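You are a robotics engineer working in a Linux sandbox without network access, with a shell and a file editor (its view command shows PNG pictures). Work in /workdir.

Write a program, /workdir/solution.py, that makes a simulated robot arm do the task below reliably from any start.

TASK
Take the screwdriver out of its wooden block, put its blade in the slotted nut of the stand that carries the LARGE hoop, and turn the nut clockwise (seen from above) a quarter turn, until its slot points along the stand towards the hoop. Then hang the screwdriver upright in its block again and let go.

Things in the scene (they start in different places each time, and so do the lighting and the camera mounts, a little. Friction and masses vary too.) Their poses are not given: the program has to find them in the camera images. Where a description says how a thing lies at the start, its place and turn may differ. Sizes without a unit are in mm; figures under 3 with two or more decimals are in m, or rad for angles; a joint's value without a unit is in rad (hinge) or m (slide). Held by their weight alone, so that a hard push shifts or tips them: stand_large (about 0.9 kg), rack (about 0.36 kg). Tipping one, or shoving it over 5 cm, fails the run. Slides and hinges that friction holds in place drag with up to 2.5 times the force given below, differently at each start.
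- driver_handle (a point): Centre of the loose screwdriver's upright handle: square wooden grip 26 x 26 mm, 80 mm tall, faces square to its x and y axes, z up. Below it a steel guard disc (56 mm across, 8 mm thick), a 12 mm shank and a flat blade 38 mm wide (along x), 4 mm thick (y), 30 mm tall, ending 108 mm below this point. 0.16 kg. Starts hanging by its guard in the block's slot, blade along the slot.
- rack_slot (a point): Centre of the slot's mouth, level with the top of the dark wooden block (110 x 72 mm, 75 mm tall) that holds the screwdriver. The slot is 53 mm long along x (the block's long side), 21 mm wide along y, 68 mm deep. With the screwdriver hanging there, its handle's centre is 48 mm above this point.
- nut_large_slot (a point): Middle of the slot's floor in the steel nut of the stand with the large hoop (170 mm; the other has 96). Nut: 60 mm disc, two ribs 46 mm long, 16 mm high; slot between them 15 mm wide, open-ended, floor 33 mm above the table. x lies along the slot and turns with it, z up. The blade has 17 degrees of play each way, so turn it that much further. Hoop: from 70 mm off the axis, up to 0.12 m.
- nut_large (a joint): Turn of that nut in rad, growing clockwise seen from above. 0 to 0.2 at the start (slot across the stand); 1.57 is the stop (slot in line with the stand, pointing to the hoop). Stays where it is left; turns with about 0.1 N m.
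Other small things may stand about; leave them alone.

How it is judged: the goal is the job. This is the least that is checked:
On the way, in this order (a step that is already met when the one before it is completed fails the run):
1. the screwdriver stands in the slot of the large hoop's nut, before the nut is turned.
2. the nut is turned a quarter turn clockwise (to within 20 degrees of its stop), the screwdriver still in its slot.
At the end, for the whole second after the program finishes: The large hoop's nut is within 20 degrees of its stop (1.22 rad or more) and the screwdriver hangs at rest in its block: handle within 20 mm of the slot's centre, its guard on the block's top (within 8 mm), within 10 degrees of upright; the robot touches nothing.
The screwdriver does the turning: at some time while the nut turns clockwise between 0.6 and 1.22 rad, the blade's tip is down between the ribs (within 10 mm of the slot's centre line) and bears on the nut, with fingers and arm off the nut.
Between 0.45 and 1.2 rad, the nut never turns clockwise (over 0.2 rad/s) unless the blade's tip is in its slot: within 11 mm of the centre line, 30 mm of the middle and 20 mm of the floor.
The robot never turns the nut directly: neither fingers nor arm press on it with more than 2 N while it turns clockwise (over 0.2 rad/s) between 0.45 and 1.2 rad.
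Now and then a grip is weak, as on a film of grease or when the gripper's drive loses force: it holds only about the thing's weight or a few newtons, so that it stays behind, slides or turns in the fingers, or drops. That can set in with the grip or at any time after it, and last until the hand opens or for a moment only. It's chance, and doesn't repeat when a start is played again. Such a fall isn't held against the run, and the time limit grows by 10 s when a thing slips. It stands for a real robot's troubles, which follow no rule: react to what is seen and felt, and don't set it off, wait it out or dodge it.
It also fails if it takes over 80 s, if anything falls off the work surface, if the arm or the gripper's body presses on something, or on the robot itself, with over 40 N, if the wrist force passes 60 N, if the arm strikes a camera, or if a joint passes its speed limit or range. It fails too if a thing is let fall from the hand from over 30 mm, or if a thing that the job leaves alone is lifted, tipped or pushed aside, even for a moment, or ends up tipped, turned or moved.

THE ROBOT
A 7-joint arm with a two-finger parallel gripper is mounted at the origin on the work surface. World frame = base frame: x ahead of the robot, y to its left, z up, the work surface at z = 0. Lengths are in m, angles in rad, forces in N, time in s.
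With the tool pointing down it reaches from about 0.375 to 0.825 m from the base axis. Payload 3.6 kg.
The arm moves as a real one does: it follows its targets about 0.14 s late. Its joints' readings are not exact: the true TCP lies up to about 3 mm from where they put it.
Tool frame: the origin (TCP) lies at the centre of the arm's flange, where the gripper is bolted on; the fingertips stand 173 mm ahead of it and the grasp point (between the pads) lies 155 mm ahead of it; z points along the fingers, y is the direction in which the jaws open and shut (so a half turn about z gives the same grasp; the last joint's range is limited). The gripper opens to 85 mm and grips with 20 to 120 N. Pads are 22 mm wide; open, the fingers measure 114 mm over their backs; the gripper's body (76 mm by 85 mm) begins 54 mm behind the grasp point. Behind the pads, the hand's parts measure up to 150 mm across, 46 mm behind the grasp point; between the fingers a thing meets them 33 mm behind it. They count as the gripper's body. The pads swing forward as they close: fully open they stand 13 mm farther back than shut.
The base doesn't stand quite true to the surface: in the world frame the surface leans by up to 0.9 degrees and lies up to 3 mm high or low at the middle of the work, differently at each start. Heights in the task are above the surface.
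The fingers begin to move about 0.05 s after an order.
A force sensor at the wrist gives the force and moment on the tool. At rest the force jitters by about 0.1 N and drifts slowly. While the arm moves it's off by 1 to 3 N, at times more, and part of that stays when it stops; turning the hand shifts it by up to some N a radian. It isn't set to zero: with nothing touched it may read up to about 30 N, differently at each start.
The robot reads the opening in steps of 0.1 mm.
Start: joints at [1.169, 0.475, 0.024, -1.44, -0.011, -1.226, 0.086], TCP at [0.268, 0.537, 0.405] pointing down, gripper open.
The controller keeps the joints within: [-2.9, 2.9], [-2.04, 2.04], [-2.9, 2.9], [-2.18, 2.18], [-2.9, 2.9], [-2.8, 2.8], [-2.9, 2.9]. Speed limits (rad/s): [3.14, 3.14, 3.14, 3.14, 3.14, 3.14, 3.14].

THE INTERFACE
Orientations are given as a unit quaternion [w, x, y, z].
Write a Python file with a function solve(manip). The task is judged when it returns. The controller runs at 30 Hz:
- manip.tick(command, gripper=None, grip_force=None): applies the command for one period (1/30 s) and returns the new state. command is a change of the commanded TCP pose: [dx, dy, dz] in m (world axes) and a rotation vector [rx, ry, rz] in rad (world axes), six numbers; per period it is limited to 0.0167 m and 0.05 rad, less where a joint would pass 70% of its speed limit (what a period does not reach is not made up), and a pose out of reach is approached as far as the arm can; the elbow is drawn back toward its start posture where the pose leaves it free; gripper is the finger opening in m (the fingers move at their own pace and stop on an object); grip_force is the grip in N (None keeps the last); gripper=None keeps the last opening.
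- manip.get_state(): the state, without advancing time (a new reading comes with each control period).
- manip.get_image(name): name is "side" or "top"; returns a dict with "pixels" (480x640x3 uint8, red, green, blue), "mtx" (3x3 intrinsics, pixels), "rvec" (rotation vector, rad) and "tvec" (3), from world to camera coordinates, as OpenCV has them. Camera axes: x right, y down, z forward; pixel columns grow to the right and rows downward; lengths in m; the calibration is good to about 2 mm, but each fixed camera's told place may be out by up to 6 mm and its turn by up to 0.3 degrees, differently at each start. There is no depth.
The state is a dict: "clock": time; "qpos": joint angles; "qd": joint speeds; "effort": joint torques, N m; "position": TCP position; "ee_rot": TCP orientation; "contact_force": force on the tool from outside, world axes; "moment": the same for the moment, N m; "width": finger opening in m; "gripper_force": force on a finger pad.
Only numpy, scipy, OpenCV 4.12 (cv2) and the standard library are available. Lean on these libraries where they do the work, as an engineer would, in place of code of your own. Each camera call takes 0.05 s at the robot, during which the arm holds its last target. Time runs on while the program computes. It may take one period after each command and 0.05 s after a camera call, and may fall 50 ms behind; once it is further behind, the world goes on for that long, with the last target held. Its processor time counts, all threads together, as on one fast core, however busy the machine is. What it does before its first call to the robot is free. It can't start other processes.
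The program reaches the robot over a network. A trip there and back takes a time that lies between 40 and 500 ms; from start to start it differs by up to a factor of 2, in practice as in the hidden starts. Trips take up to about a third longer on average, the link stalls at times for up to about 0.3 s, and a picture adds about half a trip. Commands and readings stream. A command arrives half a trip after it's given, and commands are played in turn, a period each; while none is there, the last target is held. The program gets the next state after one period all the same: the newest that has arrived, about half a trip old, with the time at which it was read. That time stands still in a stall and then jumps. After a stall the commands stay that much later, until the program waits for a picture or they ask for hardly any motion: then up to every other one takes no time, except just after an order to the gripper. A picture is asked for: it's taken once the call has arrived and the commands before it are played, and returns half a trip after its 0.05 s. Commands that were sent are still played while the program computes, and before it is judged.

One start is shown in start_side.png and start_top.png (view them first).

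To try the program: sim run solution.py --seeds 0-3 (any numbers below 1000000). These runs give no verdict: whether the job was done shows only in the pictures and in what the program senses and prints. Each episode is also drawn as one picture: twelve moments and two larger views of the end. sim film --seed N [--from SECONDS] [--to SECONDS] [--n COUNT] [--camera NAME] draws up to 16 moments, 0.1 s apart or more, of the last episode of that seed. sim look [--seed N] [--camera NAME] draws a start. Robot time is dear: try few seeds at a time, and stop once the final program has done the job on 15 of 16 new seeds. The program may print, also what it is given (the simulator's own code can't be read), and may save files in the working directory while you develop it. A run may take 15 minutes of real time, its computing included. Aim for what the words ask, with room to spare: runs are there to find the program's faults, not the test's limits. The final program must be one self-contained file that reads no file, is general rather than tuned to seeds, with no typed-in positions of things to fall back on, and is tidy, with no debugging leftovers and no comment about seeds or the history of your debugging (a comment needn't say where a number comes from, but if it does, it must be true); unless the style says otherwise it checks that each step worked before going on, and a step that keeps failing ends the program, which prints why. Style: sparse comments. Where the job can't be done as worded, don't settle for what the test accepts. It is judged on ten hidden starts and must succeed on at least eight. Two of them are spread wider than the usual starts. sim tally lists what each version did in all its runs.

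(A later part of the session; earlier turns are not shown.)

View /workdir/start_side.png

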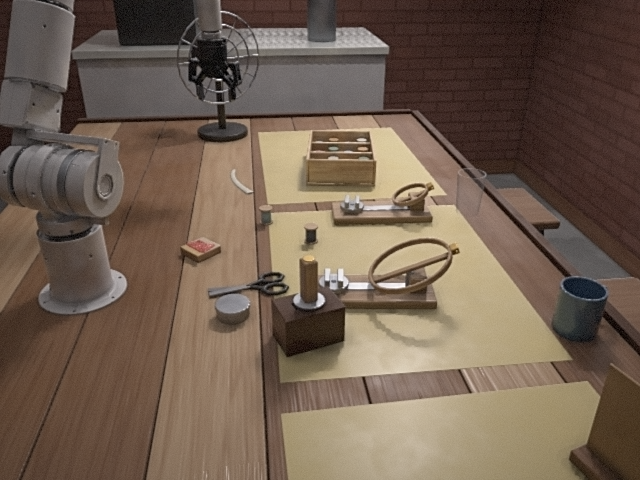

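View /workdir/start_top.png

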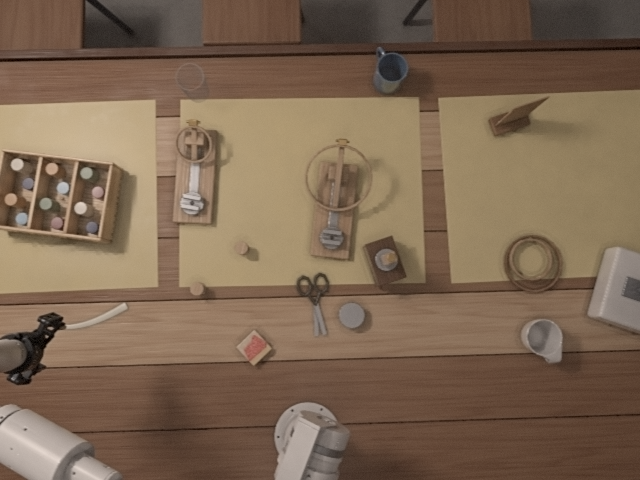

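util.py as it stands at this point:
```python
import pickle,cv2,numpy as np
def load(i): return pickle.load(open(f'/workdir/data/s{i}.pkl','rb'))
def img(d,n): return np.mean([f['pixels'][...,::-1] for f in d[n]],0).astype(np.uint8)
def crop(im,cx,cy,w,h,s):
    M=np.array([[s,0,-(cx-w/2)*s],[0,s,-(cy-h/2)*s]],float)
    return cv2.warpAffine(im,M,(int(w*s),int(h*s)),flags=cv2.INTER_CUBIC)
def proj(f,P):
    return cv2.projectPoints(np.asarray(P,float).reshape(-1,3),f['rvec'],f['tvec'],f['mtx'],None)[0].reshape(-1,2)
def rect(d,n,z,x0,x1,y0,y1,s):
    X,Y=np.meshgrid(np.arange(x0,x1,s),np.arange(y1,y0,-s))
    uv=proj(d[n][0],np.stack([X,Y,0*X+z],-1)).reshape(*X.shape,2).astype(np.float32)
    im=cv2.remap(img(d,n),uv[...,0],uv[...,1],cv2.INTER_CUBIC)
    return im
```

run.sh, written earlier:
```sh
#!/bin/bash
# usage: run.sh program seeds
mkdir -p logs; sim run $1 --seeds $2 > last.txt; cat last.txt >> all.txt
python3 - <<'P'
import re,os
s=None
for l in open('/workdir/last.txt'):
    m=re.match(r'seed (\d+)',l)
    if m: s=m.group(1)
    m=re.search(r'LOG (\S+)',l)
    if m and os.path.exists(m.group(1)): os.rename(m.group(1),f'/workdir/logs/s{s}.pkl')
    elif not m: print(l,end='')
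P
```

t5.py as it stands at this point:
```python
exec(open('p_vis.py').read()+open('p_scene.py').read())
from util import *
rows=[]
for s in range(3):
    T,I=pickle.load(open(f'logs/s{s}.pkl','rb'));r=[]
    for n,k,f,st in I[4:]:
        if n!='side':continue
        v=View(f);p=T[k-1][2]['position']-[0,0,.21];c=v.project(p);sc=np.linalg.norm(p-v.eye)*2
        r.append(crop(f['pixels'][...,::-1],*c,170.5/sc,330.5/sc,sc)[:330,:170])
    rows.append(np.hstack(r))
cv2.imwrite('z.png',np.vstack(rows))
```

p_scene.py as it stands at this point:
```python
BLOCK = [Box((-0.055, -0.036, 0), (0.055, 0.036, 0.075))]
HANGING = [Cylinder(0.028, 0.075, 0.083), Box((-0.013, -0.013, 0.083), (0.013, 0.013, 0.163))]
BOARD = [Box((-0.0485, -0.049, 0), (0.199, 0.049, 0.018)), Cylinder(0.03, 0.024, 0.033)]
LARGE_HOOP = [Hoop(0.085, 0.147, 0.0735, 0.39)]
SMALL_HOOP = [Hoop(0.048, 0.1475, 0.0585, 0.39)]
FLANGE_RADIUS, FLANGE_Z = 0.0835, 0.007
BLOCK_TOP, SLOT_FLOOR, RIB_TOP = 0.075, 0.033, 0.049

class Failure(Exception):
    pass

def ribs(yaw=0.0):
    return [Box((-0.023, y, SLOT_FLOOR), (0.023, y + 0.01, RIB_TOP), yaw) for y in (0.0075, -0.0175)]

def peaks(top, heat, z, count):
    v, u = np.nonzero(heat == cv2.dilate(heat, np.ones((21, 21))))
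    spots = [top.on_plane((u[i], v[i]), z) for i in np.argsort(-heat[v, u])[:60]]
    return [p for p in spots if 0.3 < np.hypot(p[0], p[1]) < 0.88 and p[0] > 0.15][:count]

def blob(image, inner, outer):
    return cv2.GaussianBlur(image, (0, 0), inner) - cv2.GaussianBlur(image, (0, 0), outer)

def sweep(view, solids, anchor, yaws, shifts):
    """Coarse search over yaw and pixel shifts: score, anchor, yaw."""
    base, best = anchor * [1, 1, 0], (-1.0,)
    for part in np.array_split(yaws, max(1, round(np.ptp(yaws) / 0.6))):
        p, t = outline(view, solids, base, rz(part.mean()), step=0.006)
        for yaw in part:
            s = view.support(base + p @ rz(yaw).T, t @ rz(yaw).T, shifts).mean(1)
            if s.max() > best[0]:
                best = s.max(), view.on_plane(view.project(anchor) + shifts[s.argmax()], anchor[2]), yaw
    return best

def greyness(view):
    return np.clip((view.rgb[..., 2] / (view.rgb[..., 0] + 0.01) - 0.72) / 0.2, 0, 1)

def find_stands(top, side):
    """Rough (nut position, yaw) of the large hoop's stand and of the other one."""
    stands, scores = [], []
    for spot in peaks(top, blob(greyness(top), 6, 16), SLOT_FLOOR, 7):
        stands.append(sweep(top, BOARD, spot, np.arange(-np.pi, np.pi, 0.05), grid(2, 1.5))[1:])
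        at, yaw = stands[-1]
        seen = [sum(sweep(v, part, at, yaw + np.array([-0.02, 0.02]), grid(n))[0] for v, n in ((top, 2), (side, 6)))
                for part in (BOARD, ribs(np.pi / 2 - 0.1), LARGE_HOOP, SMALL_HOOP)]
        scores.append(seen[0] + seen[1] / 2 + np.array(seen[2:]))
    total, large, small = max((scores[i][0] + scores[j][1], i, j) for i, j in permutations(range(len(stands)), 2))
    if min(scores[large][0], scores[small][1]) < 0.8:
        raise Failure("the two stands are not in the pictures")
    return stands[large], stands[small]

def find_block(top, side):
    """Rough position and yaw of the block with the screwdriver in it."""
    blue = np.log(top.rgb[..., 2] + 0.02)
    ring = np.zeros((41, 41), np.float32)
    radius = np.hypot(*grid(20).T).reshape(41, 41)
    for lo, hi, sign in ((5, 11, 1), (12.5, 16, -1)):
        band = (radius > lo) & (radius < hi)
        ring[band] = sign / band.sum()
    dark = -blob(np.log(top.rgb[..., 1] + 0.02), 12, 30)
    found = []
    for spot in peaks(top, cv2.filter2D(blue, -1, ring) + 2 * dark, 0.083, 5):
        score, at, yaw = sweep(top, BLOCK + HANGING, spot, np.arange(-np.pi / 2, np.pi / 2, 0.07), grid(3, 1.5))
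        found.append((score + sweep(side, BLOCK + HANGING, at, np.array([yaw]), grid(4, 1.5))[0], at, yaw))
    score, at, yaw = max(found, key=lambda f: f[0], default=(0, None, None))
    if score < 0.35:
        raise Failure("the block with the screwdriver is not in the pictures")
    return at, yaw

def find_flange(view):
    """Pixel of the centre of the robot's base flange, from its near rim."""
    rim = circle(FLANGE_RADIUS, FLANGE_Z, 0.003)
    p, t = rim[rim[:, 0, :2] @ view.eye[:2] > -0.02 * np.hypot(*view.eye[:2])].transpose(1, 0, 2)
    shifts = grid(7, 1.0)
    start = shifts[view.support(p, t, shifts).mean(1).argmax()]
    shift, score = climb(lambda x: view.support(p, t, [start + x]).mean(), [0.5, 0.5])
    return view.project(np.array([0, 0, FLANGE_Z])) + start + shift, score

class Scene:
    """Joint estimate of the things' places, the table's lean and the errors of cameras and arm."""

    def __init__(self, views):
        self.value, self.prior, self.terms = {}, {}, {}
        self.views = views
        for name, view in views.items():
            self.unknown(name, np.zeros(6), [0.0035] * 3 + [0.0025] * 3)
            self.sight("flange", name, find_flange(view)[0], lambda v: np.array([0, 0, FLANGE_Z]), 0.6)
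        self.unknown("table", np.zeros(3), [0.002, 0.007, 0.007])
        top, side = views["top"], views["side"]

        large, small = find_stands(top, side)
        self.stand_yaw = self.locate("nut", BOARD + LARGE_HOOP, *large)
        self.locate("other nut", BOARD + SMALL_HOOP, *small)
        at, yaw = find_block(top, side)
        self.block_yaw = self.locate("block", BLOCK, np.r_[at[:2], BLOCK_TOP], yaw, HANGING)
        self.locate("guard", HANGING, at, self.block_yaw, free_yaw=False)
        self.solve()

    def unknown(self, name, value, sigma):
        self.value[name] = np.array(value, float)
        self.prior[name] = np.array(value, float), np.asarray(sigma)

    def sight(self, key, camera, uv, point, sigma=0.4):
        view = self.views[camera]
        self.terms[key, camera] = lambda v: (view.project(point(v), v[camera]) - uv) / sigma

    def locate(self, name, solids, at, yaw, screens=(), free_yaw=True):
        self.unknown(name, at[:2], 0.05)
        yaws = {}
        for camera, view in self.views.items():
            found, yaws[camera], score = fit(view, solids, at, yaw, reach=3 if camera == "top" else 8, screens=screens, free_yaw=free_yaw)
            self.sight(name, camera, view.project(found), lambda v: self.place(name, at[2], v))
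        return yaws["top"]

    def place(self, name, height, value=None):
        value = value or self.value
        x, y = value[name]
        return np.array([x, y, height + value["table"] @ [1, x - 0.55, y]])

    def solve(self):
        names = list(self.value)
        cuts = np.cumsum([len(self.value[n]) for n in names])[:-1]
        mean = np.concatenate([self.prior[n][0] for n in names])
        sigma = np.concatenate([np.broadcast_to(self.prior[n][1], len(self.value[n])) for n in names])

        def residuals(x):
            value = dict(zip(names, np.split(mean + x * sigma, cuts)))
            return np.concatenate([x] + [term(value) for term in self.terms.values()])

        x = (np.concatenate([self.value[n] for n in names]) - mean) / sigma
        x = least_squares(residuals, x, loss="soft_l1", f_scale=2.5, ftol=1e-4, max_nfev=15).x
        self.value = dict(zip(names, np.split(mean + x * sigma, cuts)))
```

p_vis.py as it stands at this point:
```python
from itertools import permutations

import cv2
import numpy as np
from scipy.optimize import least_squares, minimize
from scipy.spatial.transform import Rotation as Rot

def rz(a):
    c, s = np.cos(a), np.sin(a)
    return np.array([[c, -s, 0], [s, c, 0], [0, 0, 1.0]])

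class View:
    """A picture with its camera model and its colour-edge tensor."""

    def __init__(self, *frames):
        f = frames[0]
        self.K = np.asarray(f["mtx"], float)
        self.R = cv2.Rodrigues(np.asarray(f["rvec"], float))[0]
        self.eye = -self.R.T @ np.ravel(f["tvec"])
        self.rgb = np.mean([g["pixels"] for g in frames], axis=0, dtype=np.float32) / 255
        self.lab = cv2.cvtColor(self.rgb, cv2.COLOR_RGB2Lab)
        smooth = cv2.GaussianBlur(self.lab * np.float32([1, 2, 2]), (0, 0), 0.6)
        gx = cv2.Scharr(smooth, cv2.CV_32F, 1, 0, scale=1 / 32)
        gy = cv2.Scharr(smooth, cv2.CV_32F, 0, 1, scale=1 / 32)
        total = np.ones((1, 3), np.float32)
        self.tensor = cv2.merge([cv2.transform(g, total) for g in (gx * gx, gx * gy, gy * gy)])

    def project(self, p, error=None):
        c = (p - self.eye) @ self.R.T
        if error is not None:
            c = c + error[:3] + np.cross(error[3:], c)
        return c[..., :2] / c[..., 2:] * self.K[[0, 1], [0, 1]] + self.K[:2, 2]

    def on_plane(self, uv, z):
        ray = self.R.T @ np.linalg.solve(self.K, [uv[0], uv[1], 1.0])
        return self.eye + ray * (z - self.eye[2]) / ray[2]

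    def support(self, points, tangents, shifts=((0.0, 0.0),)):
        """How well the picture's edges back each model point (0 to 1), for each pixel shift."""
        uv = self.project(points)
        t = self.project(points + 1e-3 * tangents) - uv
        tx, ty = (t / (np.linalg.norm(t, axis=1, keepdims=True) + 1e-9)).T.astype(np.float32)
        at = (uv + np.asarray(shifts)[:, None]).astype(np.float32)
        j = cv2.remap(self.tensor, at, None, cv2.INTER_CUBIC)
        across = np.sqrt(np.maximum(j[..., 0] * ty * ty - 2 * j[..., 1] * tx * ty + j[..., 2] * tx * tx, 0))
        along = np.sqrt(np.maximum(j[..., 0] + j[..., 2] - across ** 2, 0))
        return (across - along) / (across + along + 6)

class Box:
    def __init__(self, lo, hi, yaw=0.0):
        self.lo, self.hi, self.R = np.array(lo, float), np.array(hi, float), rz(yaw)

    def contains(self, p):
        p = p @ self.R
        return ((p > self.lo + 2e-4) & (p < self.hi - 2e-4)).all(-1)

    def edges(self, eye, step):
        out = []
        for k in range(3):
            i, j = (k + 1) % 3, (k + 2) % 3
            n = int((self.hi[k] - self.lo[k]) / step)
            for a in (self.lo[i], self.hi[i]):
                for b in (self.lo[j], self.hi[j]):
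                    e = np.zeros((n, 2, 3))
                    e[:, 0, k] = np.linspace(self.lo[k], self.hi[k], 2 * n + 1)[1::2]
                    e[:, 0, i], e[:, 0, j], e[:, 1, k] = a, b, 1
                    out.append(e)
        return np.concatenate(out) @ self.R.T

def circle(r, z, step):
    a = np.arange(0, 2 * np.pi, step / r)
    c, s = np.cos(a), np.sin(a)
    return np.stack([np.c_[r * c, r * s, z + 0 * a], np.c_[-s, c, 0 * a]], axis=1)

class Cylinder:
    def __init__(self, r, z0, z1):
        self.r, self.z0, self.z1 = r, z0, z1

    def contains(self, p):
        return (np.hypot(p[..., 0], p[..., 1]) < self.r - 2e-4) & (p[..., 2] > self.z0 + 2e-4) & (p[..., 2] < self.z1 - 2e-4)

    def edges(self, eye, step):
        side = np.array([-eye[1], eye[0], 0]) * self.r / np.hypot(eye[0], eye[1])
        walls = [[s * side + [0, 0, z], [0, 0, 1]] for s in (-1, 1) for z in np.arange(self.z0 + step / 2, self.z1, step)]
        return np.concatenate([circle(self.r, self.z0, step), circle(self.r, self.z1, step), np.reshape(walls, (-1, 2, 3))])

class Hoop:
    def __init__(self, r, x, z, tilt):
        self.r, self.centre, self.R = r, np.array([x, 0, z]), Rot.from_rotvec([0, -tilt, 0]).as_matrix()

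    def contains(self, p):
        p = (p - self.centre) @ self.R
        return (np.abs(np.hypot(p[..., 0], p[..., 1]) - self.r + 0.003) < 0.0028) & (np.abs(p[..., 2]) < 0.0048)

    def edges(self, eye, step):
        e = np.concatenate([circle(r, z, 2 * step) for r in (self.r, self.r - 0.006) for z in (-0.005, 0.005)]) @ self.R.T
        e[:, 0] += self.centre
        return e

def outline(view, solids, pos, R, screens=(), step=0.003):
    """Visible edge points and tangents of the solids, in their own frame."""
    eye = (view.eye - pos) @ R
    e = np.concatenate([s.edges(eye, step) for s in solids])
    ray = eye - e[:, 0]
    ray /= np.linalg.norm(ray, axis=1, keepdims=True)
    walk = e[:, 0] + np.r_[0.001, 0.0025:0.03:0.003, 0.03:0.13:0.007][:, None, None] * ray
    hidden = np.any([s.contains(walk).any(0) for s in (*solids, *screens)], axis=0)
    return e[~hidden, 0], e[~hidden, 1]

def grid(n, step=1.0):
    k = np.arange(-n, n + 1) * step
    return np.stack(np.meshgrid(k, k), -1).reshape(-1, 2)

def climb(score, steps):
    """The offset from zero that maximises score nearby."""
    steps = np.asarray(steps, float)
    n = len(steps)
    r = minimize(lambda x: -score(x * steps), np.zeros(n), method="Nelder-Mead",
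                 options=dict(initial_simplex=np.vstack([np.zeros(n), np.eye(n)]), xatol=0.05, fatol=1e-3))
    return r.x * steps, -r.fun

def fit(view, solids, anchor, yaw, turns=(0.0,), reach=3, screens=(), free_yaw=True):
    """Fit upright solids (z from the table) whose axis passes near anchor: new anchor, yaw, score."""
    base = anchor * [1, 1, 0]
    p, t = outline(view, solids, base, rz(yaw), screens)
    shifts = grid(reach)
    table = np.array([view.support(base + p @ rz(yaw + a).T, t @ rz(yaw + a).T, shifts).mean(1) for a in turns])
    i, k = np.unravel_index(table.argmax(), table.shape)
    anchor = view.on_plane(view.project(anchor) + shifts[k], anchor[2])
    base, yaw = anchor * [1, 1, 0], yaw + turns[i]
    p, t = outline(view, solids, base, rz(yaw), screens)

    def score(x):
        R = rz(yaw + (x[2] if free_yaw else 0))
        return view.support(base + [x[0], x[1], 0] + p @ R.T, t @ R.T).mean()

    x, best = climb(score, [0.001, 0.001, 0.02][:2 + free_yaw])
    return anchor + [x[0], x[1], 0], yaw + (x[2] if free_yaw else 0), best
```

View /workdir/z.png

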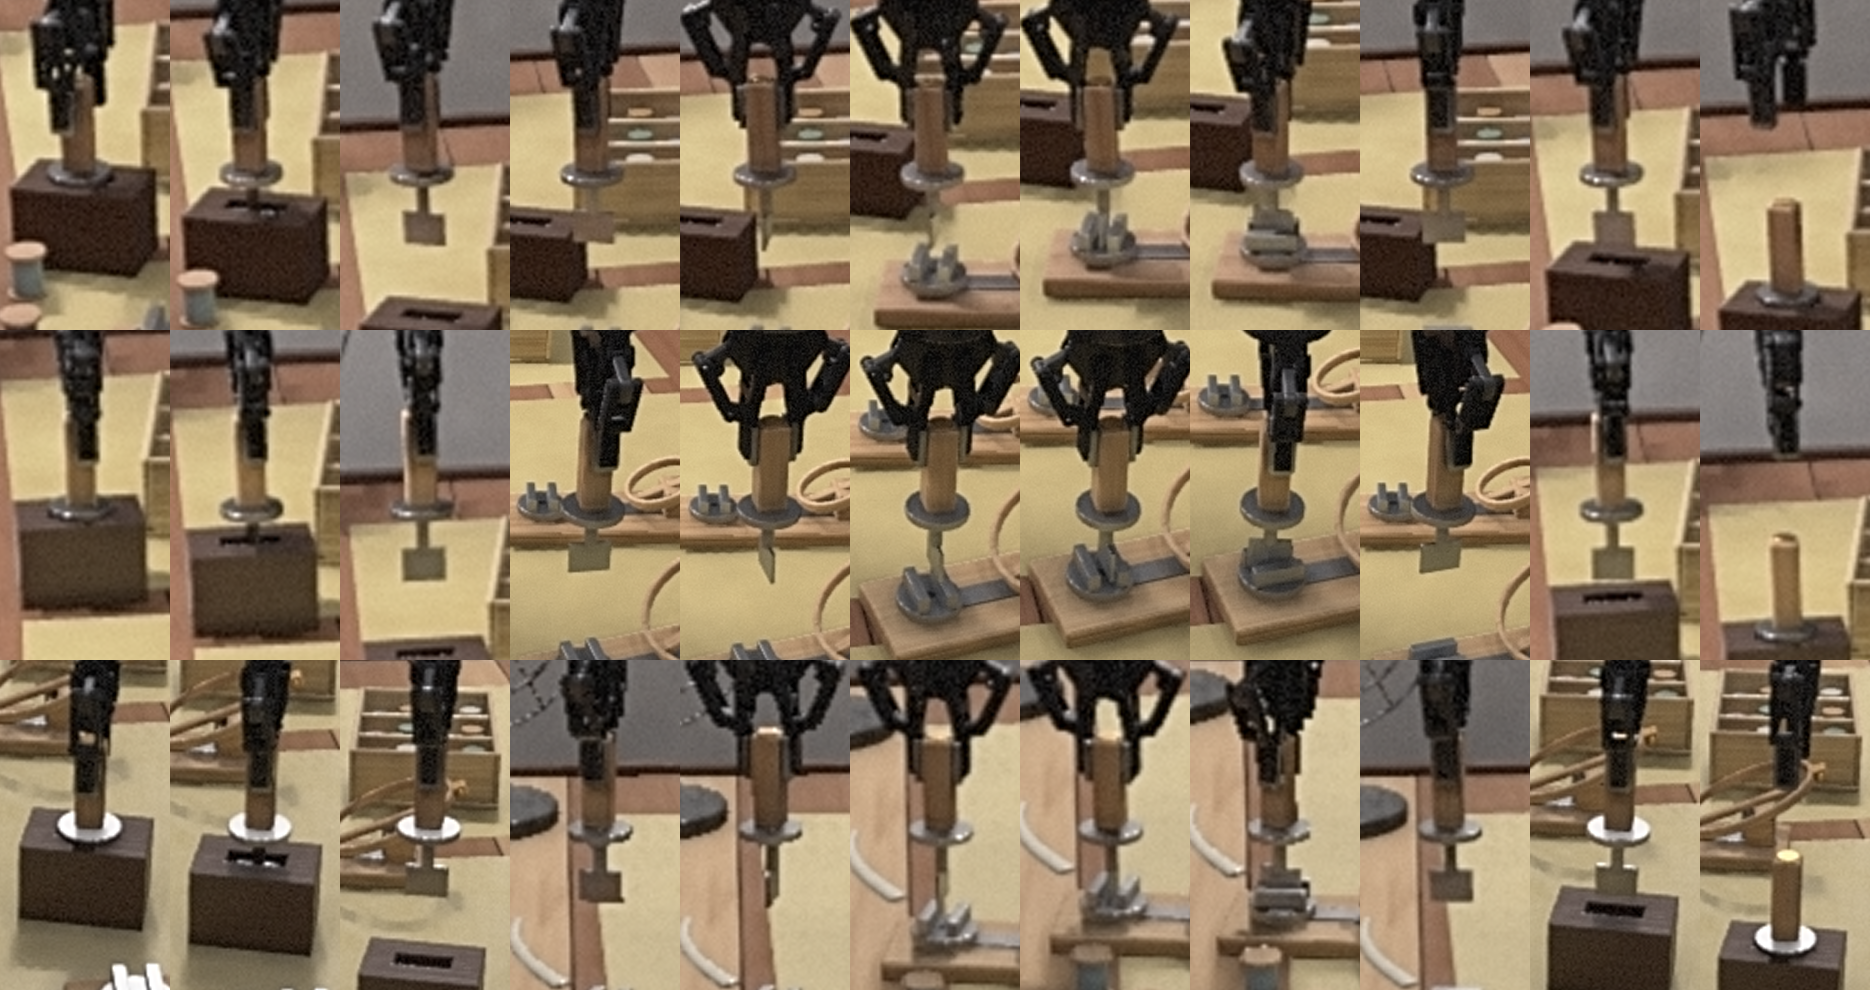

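```bash
cd /workdir; cat > t6.py <<'E'
exec(open('p_vis.py').read()+open('p_scene.py').read())
from util import *
import time
def ry(a): return Rot.from_rotvec([0,a,0]).as_matrix()
DRIVER=[Box((-.019,-.002,0),(.019,.002,.03)),Cylinder(.006,.03,.06),Cylinder(.028,.06,.068),Box((-.013,-.013,.068),(.013,.013,.148))]
PADS=[Box((-.02,-.022,.105),(.02,.022,.2))]
ims=[]
for s in range(3):
    T,I=pickle.load(open(f'logs/s{s}.pkl','rb'))
    sc=Scene({'top':View(I[0][2],I[1][2]),'side':View(I[2][2],I[3][2])})
    for j in (-1,-2):
        v=View(I[j][2]);n=sc.place('nut',.033)
        a,y,q=fit(v,BOARD+LARGE_HOOP,n,sc.stand_yaw,reach=6)
        a0,y0,q=fit(sc.views[I[j][0]],BOARD+LARGE_HOOP,n,sc.stand_yaw,reach=6)
        _,r,q=fit(v,ribs(),a,y,turns=np.arange(-1.5,1.6,.1),reach=0)
        print(I[j][0],'moved',((a-a0)*1000).round(1),round(y-y0,3),'slot-stand',round(r-y,3),q)
        if j==-1: ims.append(crop(I[j][2]['pixels'][...,::-1],*v.project(a+[.03,0,0]),60,70,8))
    for n,k,f,st in I[5:-2]:
        if n!='side':continue
        t0=time.process_time()
        v=View(f);st=T[k-1][2];H=Rot.from_quat(st['ee_rot'],scalar_first=True).as_matrix()@np.diag([1,-1,-1.])
        tip=st['position']+H@[0,0,-.281]
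        off=v.project(tip,sc.value['side'])-v.project(tip)
        p,t=outline(v,DRIVER,tip,H,PADS)
        sh=off+np.stack(np.meshgrid(np.arange(-5,6),np.arange(-8,25)),-1).reshape(-1,2)
        S=v.support(tip+p@H.T,t@H.T,sh).mean(1);b=sh[S.argmax()]
        x,q=climb(lambda x:v.support(tip+p@(H@ry(x[2])).T,t@(H@ry(x[2])).T,[b+x[:2]]).mean(),[.5,.5,.01])
        far=np.linalg.norm(sh-b,axis=1)>3.5
        print('  ',k,((b+x[:2]-off)*np.linalg.norm(tip-v.eye)/.575).round(1),'tilt %.3f score %.2f second %.2f  %.2fs'%(x[2],q,S[far].max(),time.process_time()-t0))
cv2.imwrite('z.png',np.hstack(ims))
E
python3 t6.py
```

View /workdir/z.png

```text
top moved [1.6 2.  0. ] -0.034 slot-stand 0.052 0.28368470072746277
side moved [2.1 1.5 0. ] -0.023 slot-stand 0.04 0.3215029537677765
   239 [-1.4 -2.9] tilt 0.008 score 0.19 second 0.06  0.02s
   290 [-0.7  0. ] tilt 0.001 score 0.30 second 0.08  0.02s
   347 [-0.2  0.4] tilt 0.003 score 0.20 second 0.06  0.02s
   444 [2.  0.7] tilt -0.003 score 0.22 second 0.14  0.02s
   495 [-0.6  1.2] tilt -0.006 score 0.25 second 0.09  0.02s
   639 [-0.6 -1.3] tilt 0.039 score 0.23 second 0.09  0.02s
   796 [-2.  -0.5] tilt 0.006 score 0.22 second 0.11  0.02s
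   864 [-0.9  0. ] tilt 0.005 score 0.23 second 0.07  0.02s
   937 [-1.6 -0.2] tilt 0.007 score 0.32 second 0.09  0.02s
top moved [2.8 1.5 0. ] -0.021 slot-stand -0.042 0.25021252036094666
side moved [2.7 2.9 0. ] -0.034 slot-stand 0.042 0.32334429025650024
   219 [-5.9 -0.3] tilt 0.017 score 0.15 second 0.06  0.02s
   271 [-7.3  2.7] tilt 0.015 score 0.30 second 0.15  0.02s
   405 [-6.4  1.7] tilt 0.025 score 0.29 second 0.15  0.02s
   500 [2.1 5.6] tilt 0.028 score 0.28 second 0.18  0.02s
   552 [2.2 5.2] tilt 0.033 score 0.37 second 0.22  0.02s
   689 [3.4 4.7] tilt 0.045 score 0.36 second 0.19  0.02s
   846 [-5.7  0.4] tilt 0.021 score 0.32 second 0.18  0.02s
   914 [-5.6  1.4] tilt 0.029 score 0.28 second 0.15  0.02s
   1064 [-7.4  3.7] tilt 0.029 score 0.34 second 0.11  0.02s
top moved [-0.4  2.3  0. ] -0.02 slot-stand 0.082 0.27958986163139343
side moved [-1.1  2.4  0. ] -0.026 slot-stand -0.011 0.33511030673980713
   268 [-0.4 -1.9] tilt 0.003 score 0.27 second 0.17  0.02s
   320 [ 0.  -0.6] tilt -0.012 score 0.38 second 0.22  0.02s
   402 [-1.2  0.6] tilt -0.004 score 0.30 second 0.12  0.02s
   494 [-0.7 -1.3] tilt -0.040 score 0.32 second 0.15  0.02s
   545 [-0.5  0.9] tilt -0.009 score 0.32 second 0.14  0.02s
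   670 [-0.8  0.2] tilt -0.011 score 0.26 second 0.12  0.02s
   827 [-2.6 -0.2] tilt 0.012 score 0.23 second 0.11  0.02s
   894 [-0.2 -0.5] tilt -0.014 score 0.34 second 0.14  0.02s
   992 [-0.8  0.4] tilt 0.002 score 0.39 second 0.19  0.02s
```

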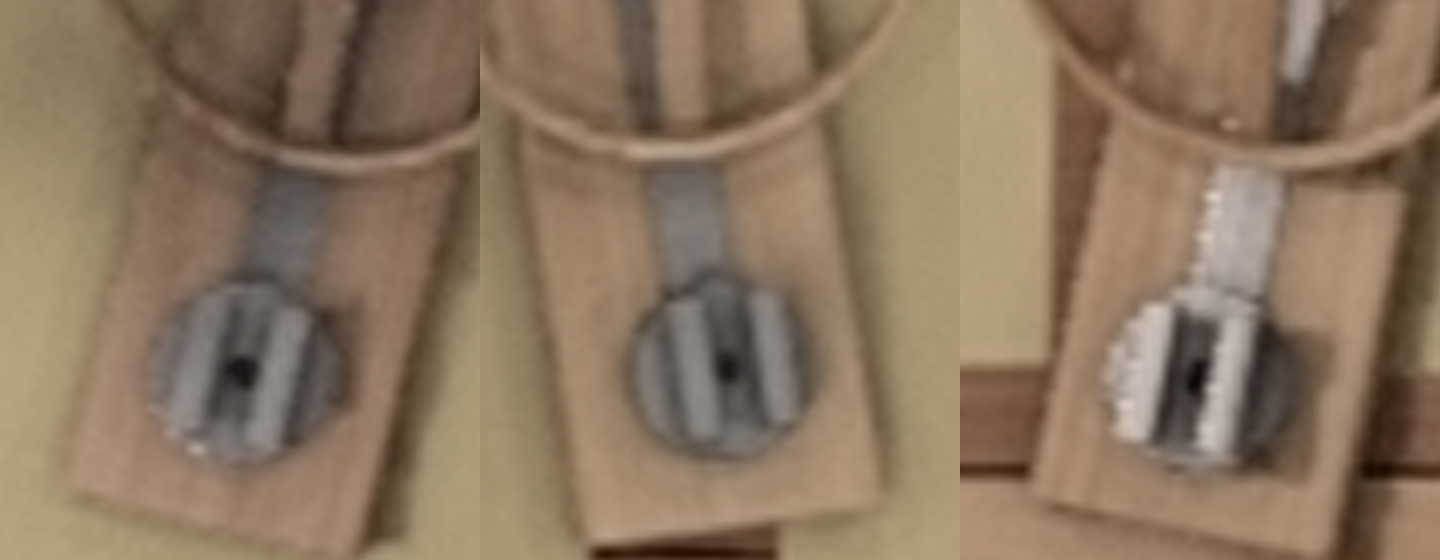

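```bash
cd /workdir; python3 - <<'E'
s=open('p_scene.py').read()
s=s.replace('''        self.locate("guard", HANGING, at, self.block_yaw, free_yaw=False)
        self.solve()
''','''        self.locate("guard", HANGING, at, self.block_yaw, free_yaw=False, sigma=0.8)
        self.solve()
        self.nut_turn = self.measure_nut()
''')
s=s.replace('free_yaw=True):\n        self.unknown','free_yaw=True, sigma=0.4):\n        self.unknown').replace('at[2], v))','at[2], v), sigma)')
s+='''
    def apparent(self, camera, point):
        """Where a point seems to be, at its height, under the camera's told calibration."""
        view = self.views[camera]
        return view.on_plane(view.project(point, self.value[camera]), point[2])

    def measure_nut(self):
        """Clockwise turn of the large hoop's nut, from its ribs."""
        turns, score = np.arange(-0.1, 1.75, 0.025), 0
        for camera, view in self.views.items():
            nut = self.place("nut", SLOT_FLOOR)
            base = self.apparent(camera, nut) - [0, 0, SLOT_FLOOR]
            rows = []
            for part in np.array_split(self.stand_yaw + np.pi / 2 - turns, 8):
                p, t = outline(view, ribs(), base, rz(part.mean()))
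                rows += [view.support(base + p @ rz(a).T, t @ rz(a).T, grid(1, 0.6)).mean(1).max() for a in part]
            score = score + gaussian_filter1d(rows, 1.5)
        return turns[score.argmax()]
'''
open('p_scene.py','w').write(s)
s=open('p_vis.py').read()
s=s.replace('from scipy.optimize','from scipy.ndimage import gaussian_filter1d\nfrom scipy.optimize')
s=s.replace('class View','''def ry(a):
    c, s = np.cos(a), np.sin(a)
    return np.array([[c, 0, s], [0, 1.0, 0], [-s, 0, c]])

def wrap(a, period=2 * np.pi):
    return (a + period / 2) % period - period / 2

def bearing(p):
    return np.arctan2(p[1], p[0])

class View''')
open('p_vis.py','w').write(s)
E
cat > p_main.py <<'E'
DT = 1 / 30
UP = np.array([0.0, 0.0, 1.0])
HOME = np.array([0.268, 0.537, 0.405])
GRASP_REACH = 0.155
GRIP_HEIGHT = 0.126
HANG_HEIGHT = 0.015
CARRY_HEIGHT = 0.14
GRIP_FORCE = 40
PLAY = 0.30
DRIVER = [Box((-0.019, -0.002, 0), (0.019, 0.002, 0.03)), Cylinder(0.006, 0.03, 0.06),
          Cylinder(0.028, 0.06, 0.068), Box((-0.013, -0.013, 0.068), (0.013, 0.013, 0.148))]

class Dropped(Exception):
    pass

class Arm:
    """Steers a point fixed in the hand. The hand frame is rz(yaw) ry(pitch), with z up the fingers."""

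    def __init__(self, manip):
        self.manip = manip
        self.state = manip.get_state()
        self.tcp, self.yaw, self.pitch = HOME, bearing(self.measured()[1][:, 0]), 0.0
        self.point = np.zeros(3)
        self.holding = False

    def measured(self):
        tool = Rot.from_quat(self.state["ee_rot"], scalar_first=True).as_matrix()
        return np.array(self.state["position"]), tool * [1, -1, -1]

    def hand(self):
        return rz(self.yaw) @ ry(self.pitch)

    def target(self):
        return self.tcp + self.hand() @ self.point

    def actual(self):
        tcp, hand = self.measured()
        return tcp + hand @ self.point

    def step(self, pos=None, yaw=None, pitch=None, **grip):
        tcp, hand = self.tcp, self.hand()
        self.yaw = self.yaw if yaw is None else yaw
        self.pitch = self.pitch if pitch is None else pitch
        if pos is not None:
            self.tcp = pos - self.hand() @ self.point
        self.state = self.manip.tick(np.r_[self.tcp - tcp, Rot.from_matrix(self.hand() @ hand.T).as_rotvec()], **grip)
        if self.holding and self.state["width"] < 0.018:
            self.holding = False
            raise Dropped

    def wait(self, seconds, until=lambda: False):
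        for _ in range(round(seconds / DT)):
            self.step()
            if until():
                return True
        return False

    def move(self, pos, yaw=None, pitch=None, speed=0.2, spin=1.2, until=lambda: False):
        """Smooth move along an arc about the base; True if cut short by until."""
        def polar(p):
            return np.array([np.hypot(p[0], p[1]), bearing(p), p[2]])

        start = np.r_[polar(self.target()), self.yaw, self.pitch]
        change = np.r_[polar(pos), self.yaw if yaw is None else yaw, self.pitch if pitch is None else pitch] - start
        turn = np.hypot(change[3], change[4])
        length = np.linalg.norm(change[:3] * [1, start[0] + change[0] / 2, 1]) + abs(change[4]) * np.linalg.norm(self.point)
        seconds = max(1.5 * length / speed, 1.5 * turn / spin, 2.2 * np.sqrt(length), 0.1)
        for s in np.linspace(0, 1, int(seconds / DT) + 2)[1:]:
            r, a, z, yaw, pitch = start + change * s * s * (3 - 2 * s)
            self.step(np.array([r * np.cos(a), r * np.sin(a), z]), yaw, pitch)
            if until():
                return True
        return False

    def settle(self):
        def arrived():
            return np.linalg.norm(self.actual() - self.target()) < 0.003 and np.abs(self.state["qd"]).max() < 0.05

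        for _ in range(3):
            self.wait(0.15)
            if self.wait(1.2, arrived) or np.linalg.norm(self.actual() - self.target()) < 0.005:
                return
            goal = self.target(), self.yaw, self.pitch
            self.tcp, hand = self.measured()
            self.yaw += wrap(bearing(hand[:, 1]) - np.pi / 2 - self.yaw)
            print('RESYNC',goal[0]-self.actual())
            self.move(*goal, speed=0.1)
        raise Failure("the arm does not reach its target")

    def lower(self, z, careful):
        """Descend to z or to a touch, slowest near the heights in careful; the height of the touch or None.

        The command never leads the reading by more than a few mm, which bounds the force whatever the delay."""
        rest = self.state["contact_force"][2]
        for _ in range(round(12 / DT)):
            target, height = self.target(), self.actual()[2]
            if self.state["contact_force"][2] - rest > 3:
                self.move(np.r_[target[:2], height + 0.002])
                return height
            if target[2] <= z and height < z + 0.002:
                break
            near = any(abs(target[2] - h) < 0.005 for h in careful)
            lead, speed = (0.003, 0.008) if near else (0.006, 0.025)
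            self.step(np.r_[target[:2], np.clip(max(z, height - lead), target[2] - speed * DT, target[2])])
        return None

    def open(self, width):
        self.holding = False
        self.step(gripper=width)
        if not self.wait(2.0, lambda: abs(self.state["width"] - width) < 0.003):
            raise Failure("the gripper does not open")

    def close(self):
        """Close on the handle; True if it is between the pads, square to them."""
        self.step(gripper=0.0, grip_force=GRIP_FORCE)
        self.wait(1.8, lambda: self.state["width"] < 0.027)
        self.wait(0.25)
        self.holding = 0.023 < self.state["width"] < 0.028
        return self.holding

    def grip_weak(self):
        return self.state["gripper_force"] < GRIP_FORCE / 2 or self.state["width"] > 0.028

    def picture(self, camera, count=1):
        view = View(*[self.manip.get_image(camera) for _ in range(count)])
        self.state = self.manip.get_state()
        return view

class Job:
    """While the screwdriver is held, the arm's point is the tip of its blade."""

    def __init__(self, manip):
        self.arm = Arm(manip)
        self.home_yaw = self.arm.yaw
        self.scene = None
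        self.tilt = 0.0
        self.offset = np.zeros(3)

    def run(self):
        self.survey(2)
        for _ in range(3):
            try:
                self.take()
                if self.scene.nut_turn < 1.4:
                    self.turn_nut()
                self.hang()
            except Dropped:
                raise Failure("dropped")
            self.park()
            self.survey(1)
            if self.scene.nut_turn >= 1.4:
                return
        raise Failure("the nut does not stay turned")

    def survey(self, count):
        self.scene = Scene({camera: self.arm.picture(camera, count) for camera in ("top", "side")})
        print('t %.1f survey nut %.3f yaw %.3f at'%(self.arm.state['clock'],self.scene.nut_turn,self.scene.stand_yaw),self.scene.place('nut',0).round(4),'block',self.scene.place('block',0).round(4),((self.scene.value['guard']-self.scene.value['block'])*1000).round(1))

    def park(self):
        self.arm.point = np.zeros(3)
        self.arm.move(np.r_[self.arm.tcp[:2], max(HOME[2], self.arm.tcp[2])])
        self.arm.move(HOME, self.home_yaw, 0.0, speed=0.42)
        self.arm.settle()

    def carry(self, site, yaw):
        arm = self.arm
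        arm.move(np.r_[arm.target()[:2], CARRY_HEIGHT])
        self.offset = np.zeros(3)
        arm.move(np.r_[site[:2], CARRY_HEIGHT], yaw, -self.tilt, speed=0.4)

    def grip(self, tip):
        """Grip the screwdriver afresh where it stands with its tip at the given point."""
        arm = self.arm
        arm.point, self.tilt = -(GRASP_REACH + GRIP_HEIGHT) * UP, 0.0
        arm.move(tip, pitch=0.0, speed=0.15)
        arm.settle()
        if not arm.close():
            raise Failure("the fingers do not close on the handle")

    def regrip(self, tip):
        print('t %.1f REGRIP'%self.arm.state['clock'])
        self.arm.move(tip, speed=0.03)
        self.arm.settle()
        self.arm.open(0.038)
        self.grip(tip)

    def look(self, cover=-1.0):
        """Find the held screwdriver in the side picture and update its place in the hand; how far it slid out.

        cover is the height below which it may be hidden."""
        arm = self.arm
        arm.settle()
        view = arm.picture("side")
        tcp, hand = arm.measured()
        tip, pads = tcp + hand @ arm.point + self.offset, tcp - GRASP_REACH * hand[:, 2] + self.offset
        bias = view.project(tip, self.scene.value["side"]) - view.project(tip)
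        ray = (tip - view.eye) / np.linalg.norm(tip - view.eye)
        across = np.cross(ray, UP) / np.hypot(ray[0], ray[1])
        frame = hand @ ry(self.tilt)
        p, t = outline(view, DRIVER, tip, frame)
        keep = (p[:, 2] < 0.105) & (p[:, 2] + tip[2] > cover + 0.005)
        p, t = p[keep] + (tip - pads) @ frame, t[keep]

        def support(slide, tilt, shifts):
            R = frame @ ry(tilt)
            return view.support(pads + (p - slide * UP) @ R.T, t @ R.T, bias + shifts).mean(1)

        broadside = abs(hand[:, 0] @ across) > 0.6
        shifts = np.c_[np.arange(-4.0, 5), np.zeros(9)]
        _, slide, tilt, shift = max((s - 0.8 * abs(slide) - 0.08 * abs(tilt), slide, tilt, u)
                                    for slide in np.arange(-0.012, 0.045, 0.002)
                                    for tilt in (np.arange(-0.42, 0.43, 0.06) if broadside else [0.0])
                                    for s, u in zip(support(slide, tilt, shifts), shifts[:, 0]))
        x, score = climb(lambda x: support(slide + x[0], tilt + x[2] * broadside, np.array([[shift + x[1], 0]]))[0], [0.001, 0.5, 0.02])
        slide, tilt, shift = slide + x[0], tilt + x[2] * broadside, shift + x[1]
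        aside = across * shift * np.linalg.norm(tip - view.eye) / view.K[0, 0]
        moved = (pads + frame @ ry(tilt) @ ((tip - pads) @ frame - slide * UP) + aside - tip) @ hand
        print('t %.1f look slide %.1f tilt %.3f score %.2f'%(arm.state['clock'],slide*1000,tilt,score),(moved*1000).round(1),'F %.1f w %.1f'%(arm.state['gripper_force'],arm.state['width']*1000))
        if score < 0.1:
            raise Failure("the screwdriver is not to be seen in the hand")
        # The pads centre the handle between them, so an error that way is the arm's, not the grip's.
        arm.point = arm.point + moved * [1, 0, 1]
        self.offset = self.offset + moved[1] * hand[:, 1]
        if abs(tilt) > 0.05:
            self.tilt += tilt
        return slide

    def lift_checked(self, rest, height, cover):
        """Lift off a support, and grip again if the screwdriver does not come along."""
        for _ in range(4):
            self.arm.move(rest + height * UP, speed=0.08)
            slide = self.look(cover)
            if slide < 0.005 and not self.tilt and not self.arm.grip_weak():
                return
            self.regrip(rest)
        raise Failure("the screwdriver keeps slipping out of the grip")

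    def take(self):
        arm, scene = self.arm, self.scene
        tip = scene.place("guard", HANG_HEIGHT)
        arm.step(gripper=0.065)
        arm.point, self.offset = -(GRASP_REACH + GRIP_HEIGHT) * UP, np.zeros(3)
        arm.move(np.r_[tip[:2], 0.085], self.yaw_near(tip, scene.block_yaw), 0.0, speed=0.42)
        self.grip(tip)
        self.lift_checked(tip, 0.015, tip[2] - HANG_HEIGHT + BLOCK_TOP)

    @staticmethod
    def yaw_near(site, yaw):
        """Of the two hand yaws that fit, the one nearer the middle of the last joint's range."""
        return bearing(site) + wrap(yaw - bearing(site), np.pi)

    def seat(self, floor, mouth, name):
        """Lower the blade into a slot until the screwdriver rests; the tip's place there."""
        arm = self.arm
        for nudge in (0.0, 0.0, 0.004, -0.004):
            arm.move(np.r_[(floor - self.offset)[:2], mouth + 0.025], speed=0.15)
            self.look(mouth - 0.01)
            aim = floor - self.offset + nudge * arm.hand()[:, 1]
            arm.move(np.r_[aim[:2], mouth + 0.007], pitch=-self.tilt, speed=0.08)
            arm.settle()
            touch = arm.lower(floor[2] - 0.007, careful=(mouth, floor[2], floor[2] - 0.005))
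            print('t %.1f touch'%arm.state['clock'],name,touch and round((touch-floor[2])*1000,1))
            if touch is not None and touch < floor[2] + 0.006:
                return np.r_[aim[:2], touch], True
            self.look(mouth)
            if arm.actual()[2] < floor[2] + 0.008:
                return np.r_[aim[:2], arm.actual()[2] - (0.002 if touch else 0)], False
        raise Failure(f"the blade does not go into the slot of the {name}")

    def turn_nut(self):
        arm, scene = self.arm, self.scene
        floor = scene.place("nut", SLOT_FLOOR)
        remaining = np.pi / 2 - scene.nut_turn
        aligned = self.yaw_near(floor, scene.stand_yaw + 0.6) - 0.6
        self.carry(floor, aligned + remaining)
        rest, firm = self.seat(floor, floor[2] - SLOT_FLOOR + RIB_TOP, "nut")
        slid = abs(arm.point[2] + GRASP_REACH + GRIP_HEIGHT) > 0.008
        if slid or self.tilt or not firm or arm.grip_weak():
            self.regrip(rest)
        for _ in range(4):
            arm.move(rest + 0.0025 * UP)
            if not (arm.move(rest + 0.0025 * UP, aligned - PLAY - OVER, spin=0.8, until=arm.grip_weak) or arm.wait(0.6, arm.grip_weak)):
                break
            twisted = wrap(bearing(arm.measured()[1][:, 0]) - arm.yaw)
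            arm.move(arm.target(), min(arm.yaw + twisted + 0.2, aligned + remaining))
            self.regrip(rest)
        else:
            raise Failure("the grip keeps giving way while turning")
        arm.move(arm.target(), aligned - 0.05)
        self.lift_checked(rest, 0.011, floor[2] - SLOT_FLOOR + RIB_TOP)

    def hang(self):
        arm, scene = self.arm, self.scene
        floor = scene.place("block", HANG_HEIGHT)
        self.carry(floor, self.yaw_near(floor, scene.block_yaw))
        rest, _ = self.seat(floor, floor[2] - HANG_HEIGHT + BLOCK_TOP, "block")
        arm.move(rest + 0.001 * UP)
        arm.settle()
        arm.open(0.06)
        arm.move(arm.target() + 0.06 * arm.hand()[:, 2])
OVER=0.05

def solve(manip):
    try:
        Job(manip).run()
    except Failure as reason:
        print("Stopped:", reason)
E
cat > mk.sh <<'E'
cat p_vis.py p_scene.py p_main.py p_log.py > dev.py
E
sh mk.sh; sed -i 's/OVER=0.05/OVER=0.12/' dev.py; ./run.sh dev.py 3-6
```

```text
seed 3: ran (38.45 s, 1.95 s of it while the program computed)
  peaks (forces smoothed over 0.04 s; joint_speed as a share of its limit): {'wrist_N': 3.64, 'joint_speed': 0.46}
  printed:
    t 1.0 survey nut 0.150 yaw 0.033 at [ 0.4648 -0.3687  0.    ] block [ 0.3736  0.347  -0.0033] [-0.1  1.7]
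    t 5.7 look slide 0.7 tilt -0.004 score 0.20 [ 2.3 -0.  -0.7] F 34.0 w 25.6
    t 10.9 look slide -6.0 tilt 0.000 score 0.44 [-0. -1.  6.] F 33.9 w 25.6
    t 14.6 touch nut -1.7
    t 20.5 look slide -0.8 tilt 0.003 score 0.35 [-2.   0.2  0.8] F 33.8 w 25.6
    t 25.7 look slide 4.9 tilt 0.015 score 0.31 [-1.3 -0.  -4.9] F 33.8 w 25.6
    t 31.4 touch block -1.4
    t 36.3 survey nut 1.575 yaw -0.058 at [ 0.4633 -0.3681 -0.002 ] block [ 0.3735  0.3462 -0.0038] [ 0.4 -1.3]
seed 4: ran (40.74 s, 2.03 s of it while the program computed)
  peaks (forces smoothed over 0.04 s; joint_speed as a share of its limit): {'wrist_N': 13.21, 'joint_speed': 0.3}
  printed:
    t 1.0 survey nut 0.175 yaw -0.170 at [ 0.5822  0.3543 -0.0006] block [ 0.6963  0.0936 -0.0008] [2.5 1.7]
    t 8.0 look slide -1.9 tilt 0.070 score 0.28 [-6.5 -0.6  2.2] F 38.8 w 25.8
    t 8.0 REGRIP
    t 11.4 look slide -2.5 tilt 0.042 score 0.26 [ 1.7 -1.9  2.6] F 39.6 w 25.5
    t 15.1 look slide -1.5 tilt 0.000 score 0.24 [ 0.  -0.   1.5] F 39.6 w 25.5
    t 18.3 touch nut 3.5
    t 24.0 look slide 2.6 tilt 0.017 score 0.23 [ 2.1  0.3 -2.6] F 39.6 w 25.5
    t 27.1 look slide -1.1 tilt 0.022 score 0.23 [ 0.9 -1.   1.1] F 39.6 w 25.5
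    t 32.5 touch block 2.0
    t 38.6 survey nut 1.550 yaw -0.263 at [ 0.5825  0.3499 -0.0004] block [ 0.6976  0.0936 -0.0008] [0.8 0. ]
seed 5: ran (40.3 s, 1.94 s of it while the program computed)
  peaks (forces smoothed over 0.04 s; joint_speed as a share of its limit): {'wrist_N': 13.89, 'joint_speed': 0.28}
  printed:
    t 1.0 survey nut 0.100 yaw -0.093 at [ 0.5895 -0.0707 -0.002 ] block [ 0.4674 -0.3521 -0.005 ] [4.4 0.3]
    t 8.8 look slide -0.8 tilt 0.009 score 0.38 [-1.   0.   0.8] F 39.2 w 25.6
    t 13.8 look slide -0.2 tilt 0.000 score 0.33 [0.  0.8 0.2] F 39.2 w 25.6
    t 17.2 touch nut 1.3
    t 22.9 look slide 0.2 tilt 0.006 score 0.36 [ 0.9 -0.1 -0.1] F 39.8 w 25.6
    t 25.9 look slide -0.8 tilt -0.001 score 0.37 [0.2 0.  0.8] F 39.8 w 25.6
    t 31.1 touch block 1.5
    t 38.2 survey nut 1.575 yaw -0.215 at [ 0.5901 -0.0693 -0.0018] block [ 0.4673 -0.3524 -0.0047] [ 0.2 -0.3]
seed 6: ran (39.11 s, 1.97 s of it while the program computed)
  peaks (forces smoothed over 0.04 s; joint_speed as a share of its limit): {'wrist_N': 30.5, 'joint_speed': 0.36}
  printed:
    t 1.2 survey nut 0.175 yaw -0.047 at [0.443  0.0247 0.0003] block [ 0.5167 -0.2039  0.0003] [2.2 1.1]
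    t 7.9 look slide -6.7 tilt 0.032 score 0.32 [-3.1 -0.4  6.8] F 39.3 w 25.6
    t 12.0 look slide 1.5 tilt 0.000 score 0.32 [-0.1  0.8 -1.5] F 39.5 w 25.6
    t 15.4 touch nut 4.7
    t 21.3 look slide 2.0 tilt 0.002 score 0.30 [ 1.9  0.1 -1.9] F 39.7 w 25.5
    t 24.2 look slide -4.6 tilt 0.019 score 0.21 [-2.4  0.1  4.6] F 39.8 w 25.5
    t 30.1 touch block 5.7
    t 36.9 survey nut 1.575 yaw -0.155 at [ 0.4417  0.0271 -0.0008] block [ 0.5163 -0.2038 -0.    ] [3.  2.6]
seed 3 drawn, picture: /workdir/pics/film_23_3.png
seed 4 drawn, picture: /workdir/pics/film_23_4.png
seed 5 drawn, picture: /workdir/pics/film_23_5.png
seed 6 drawn, picture: /workdir/pics/film_23_6.png
4 run
```

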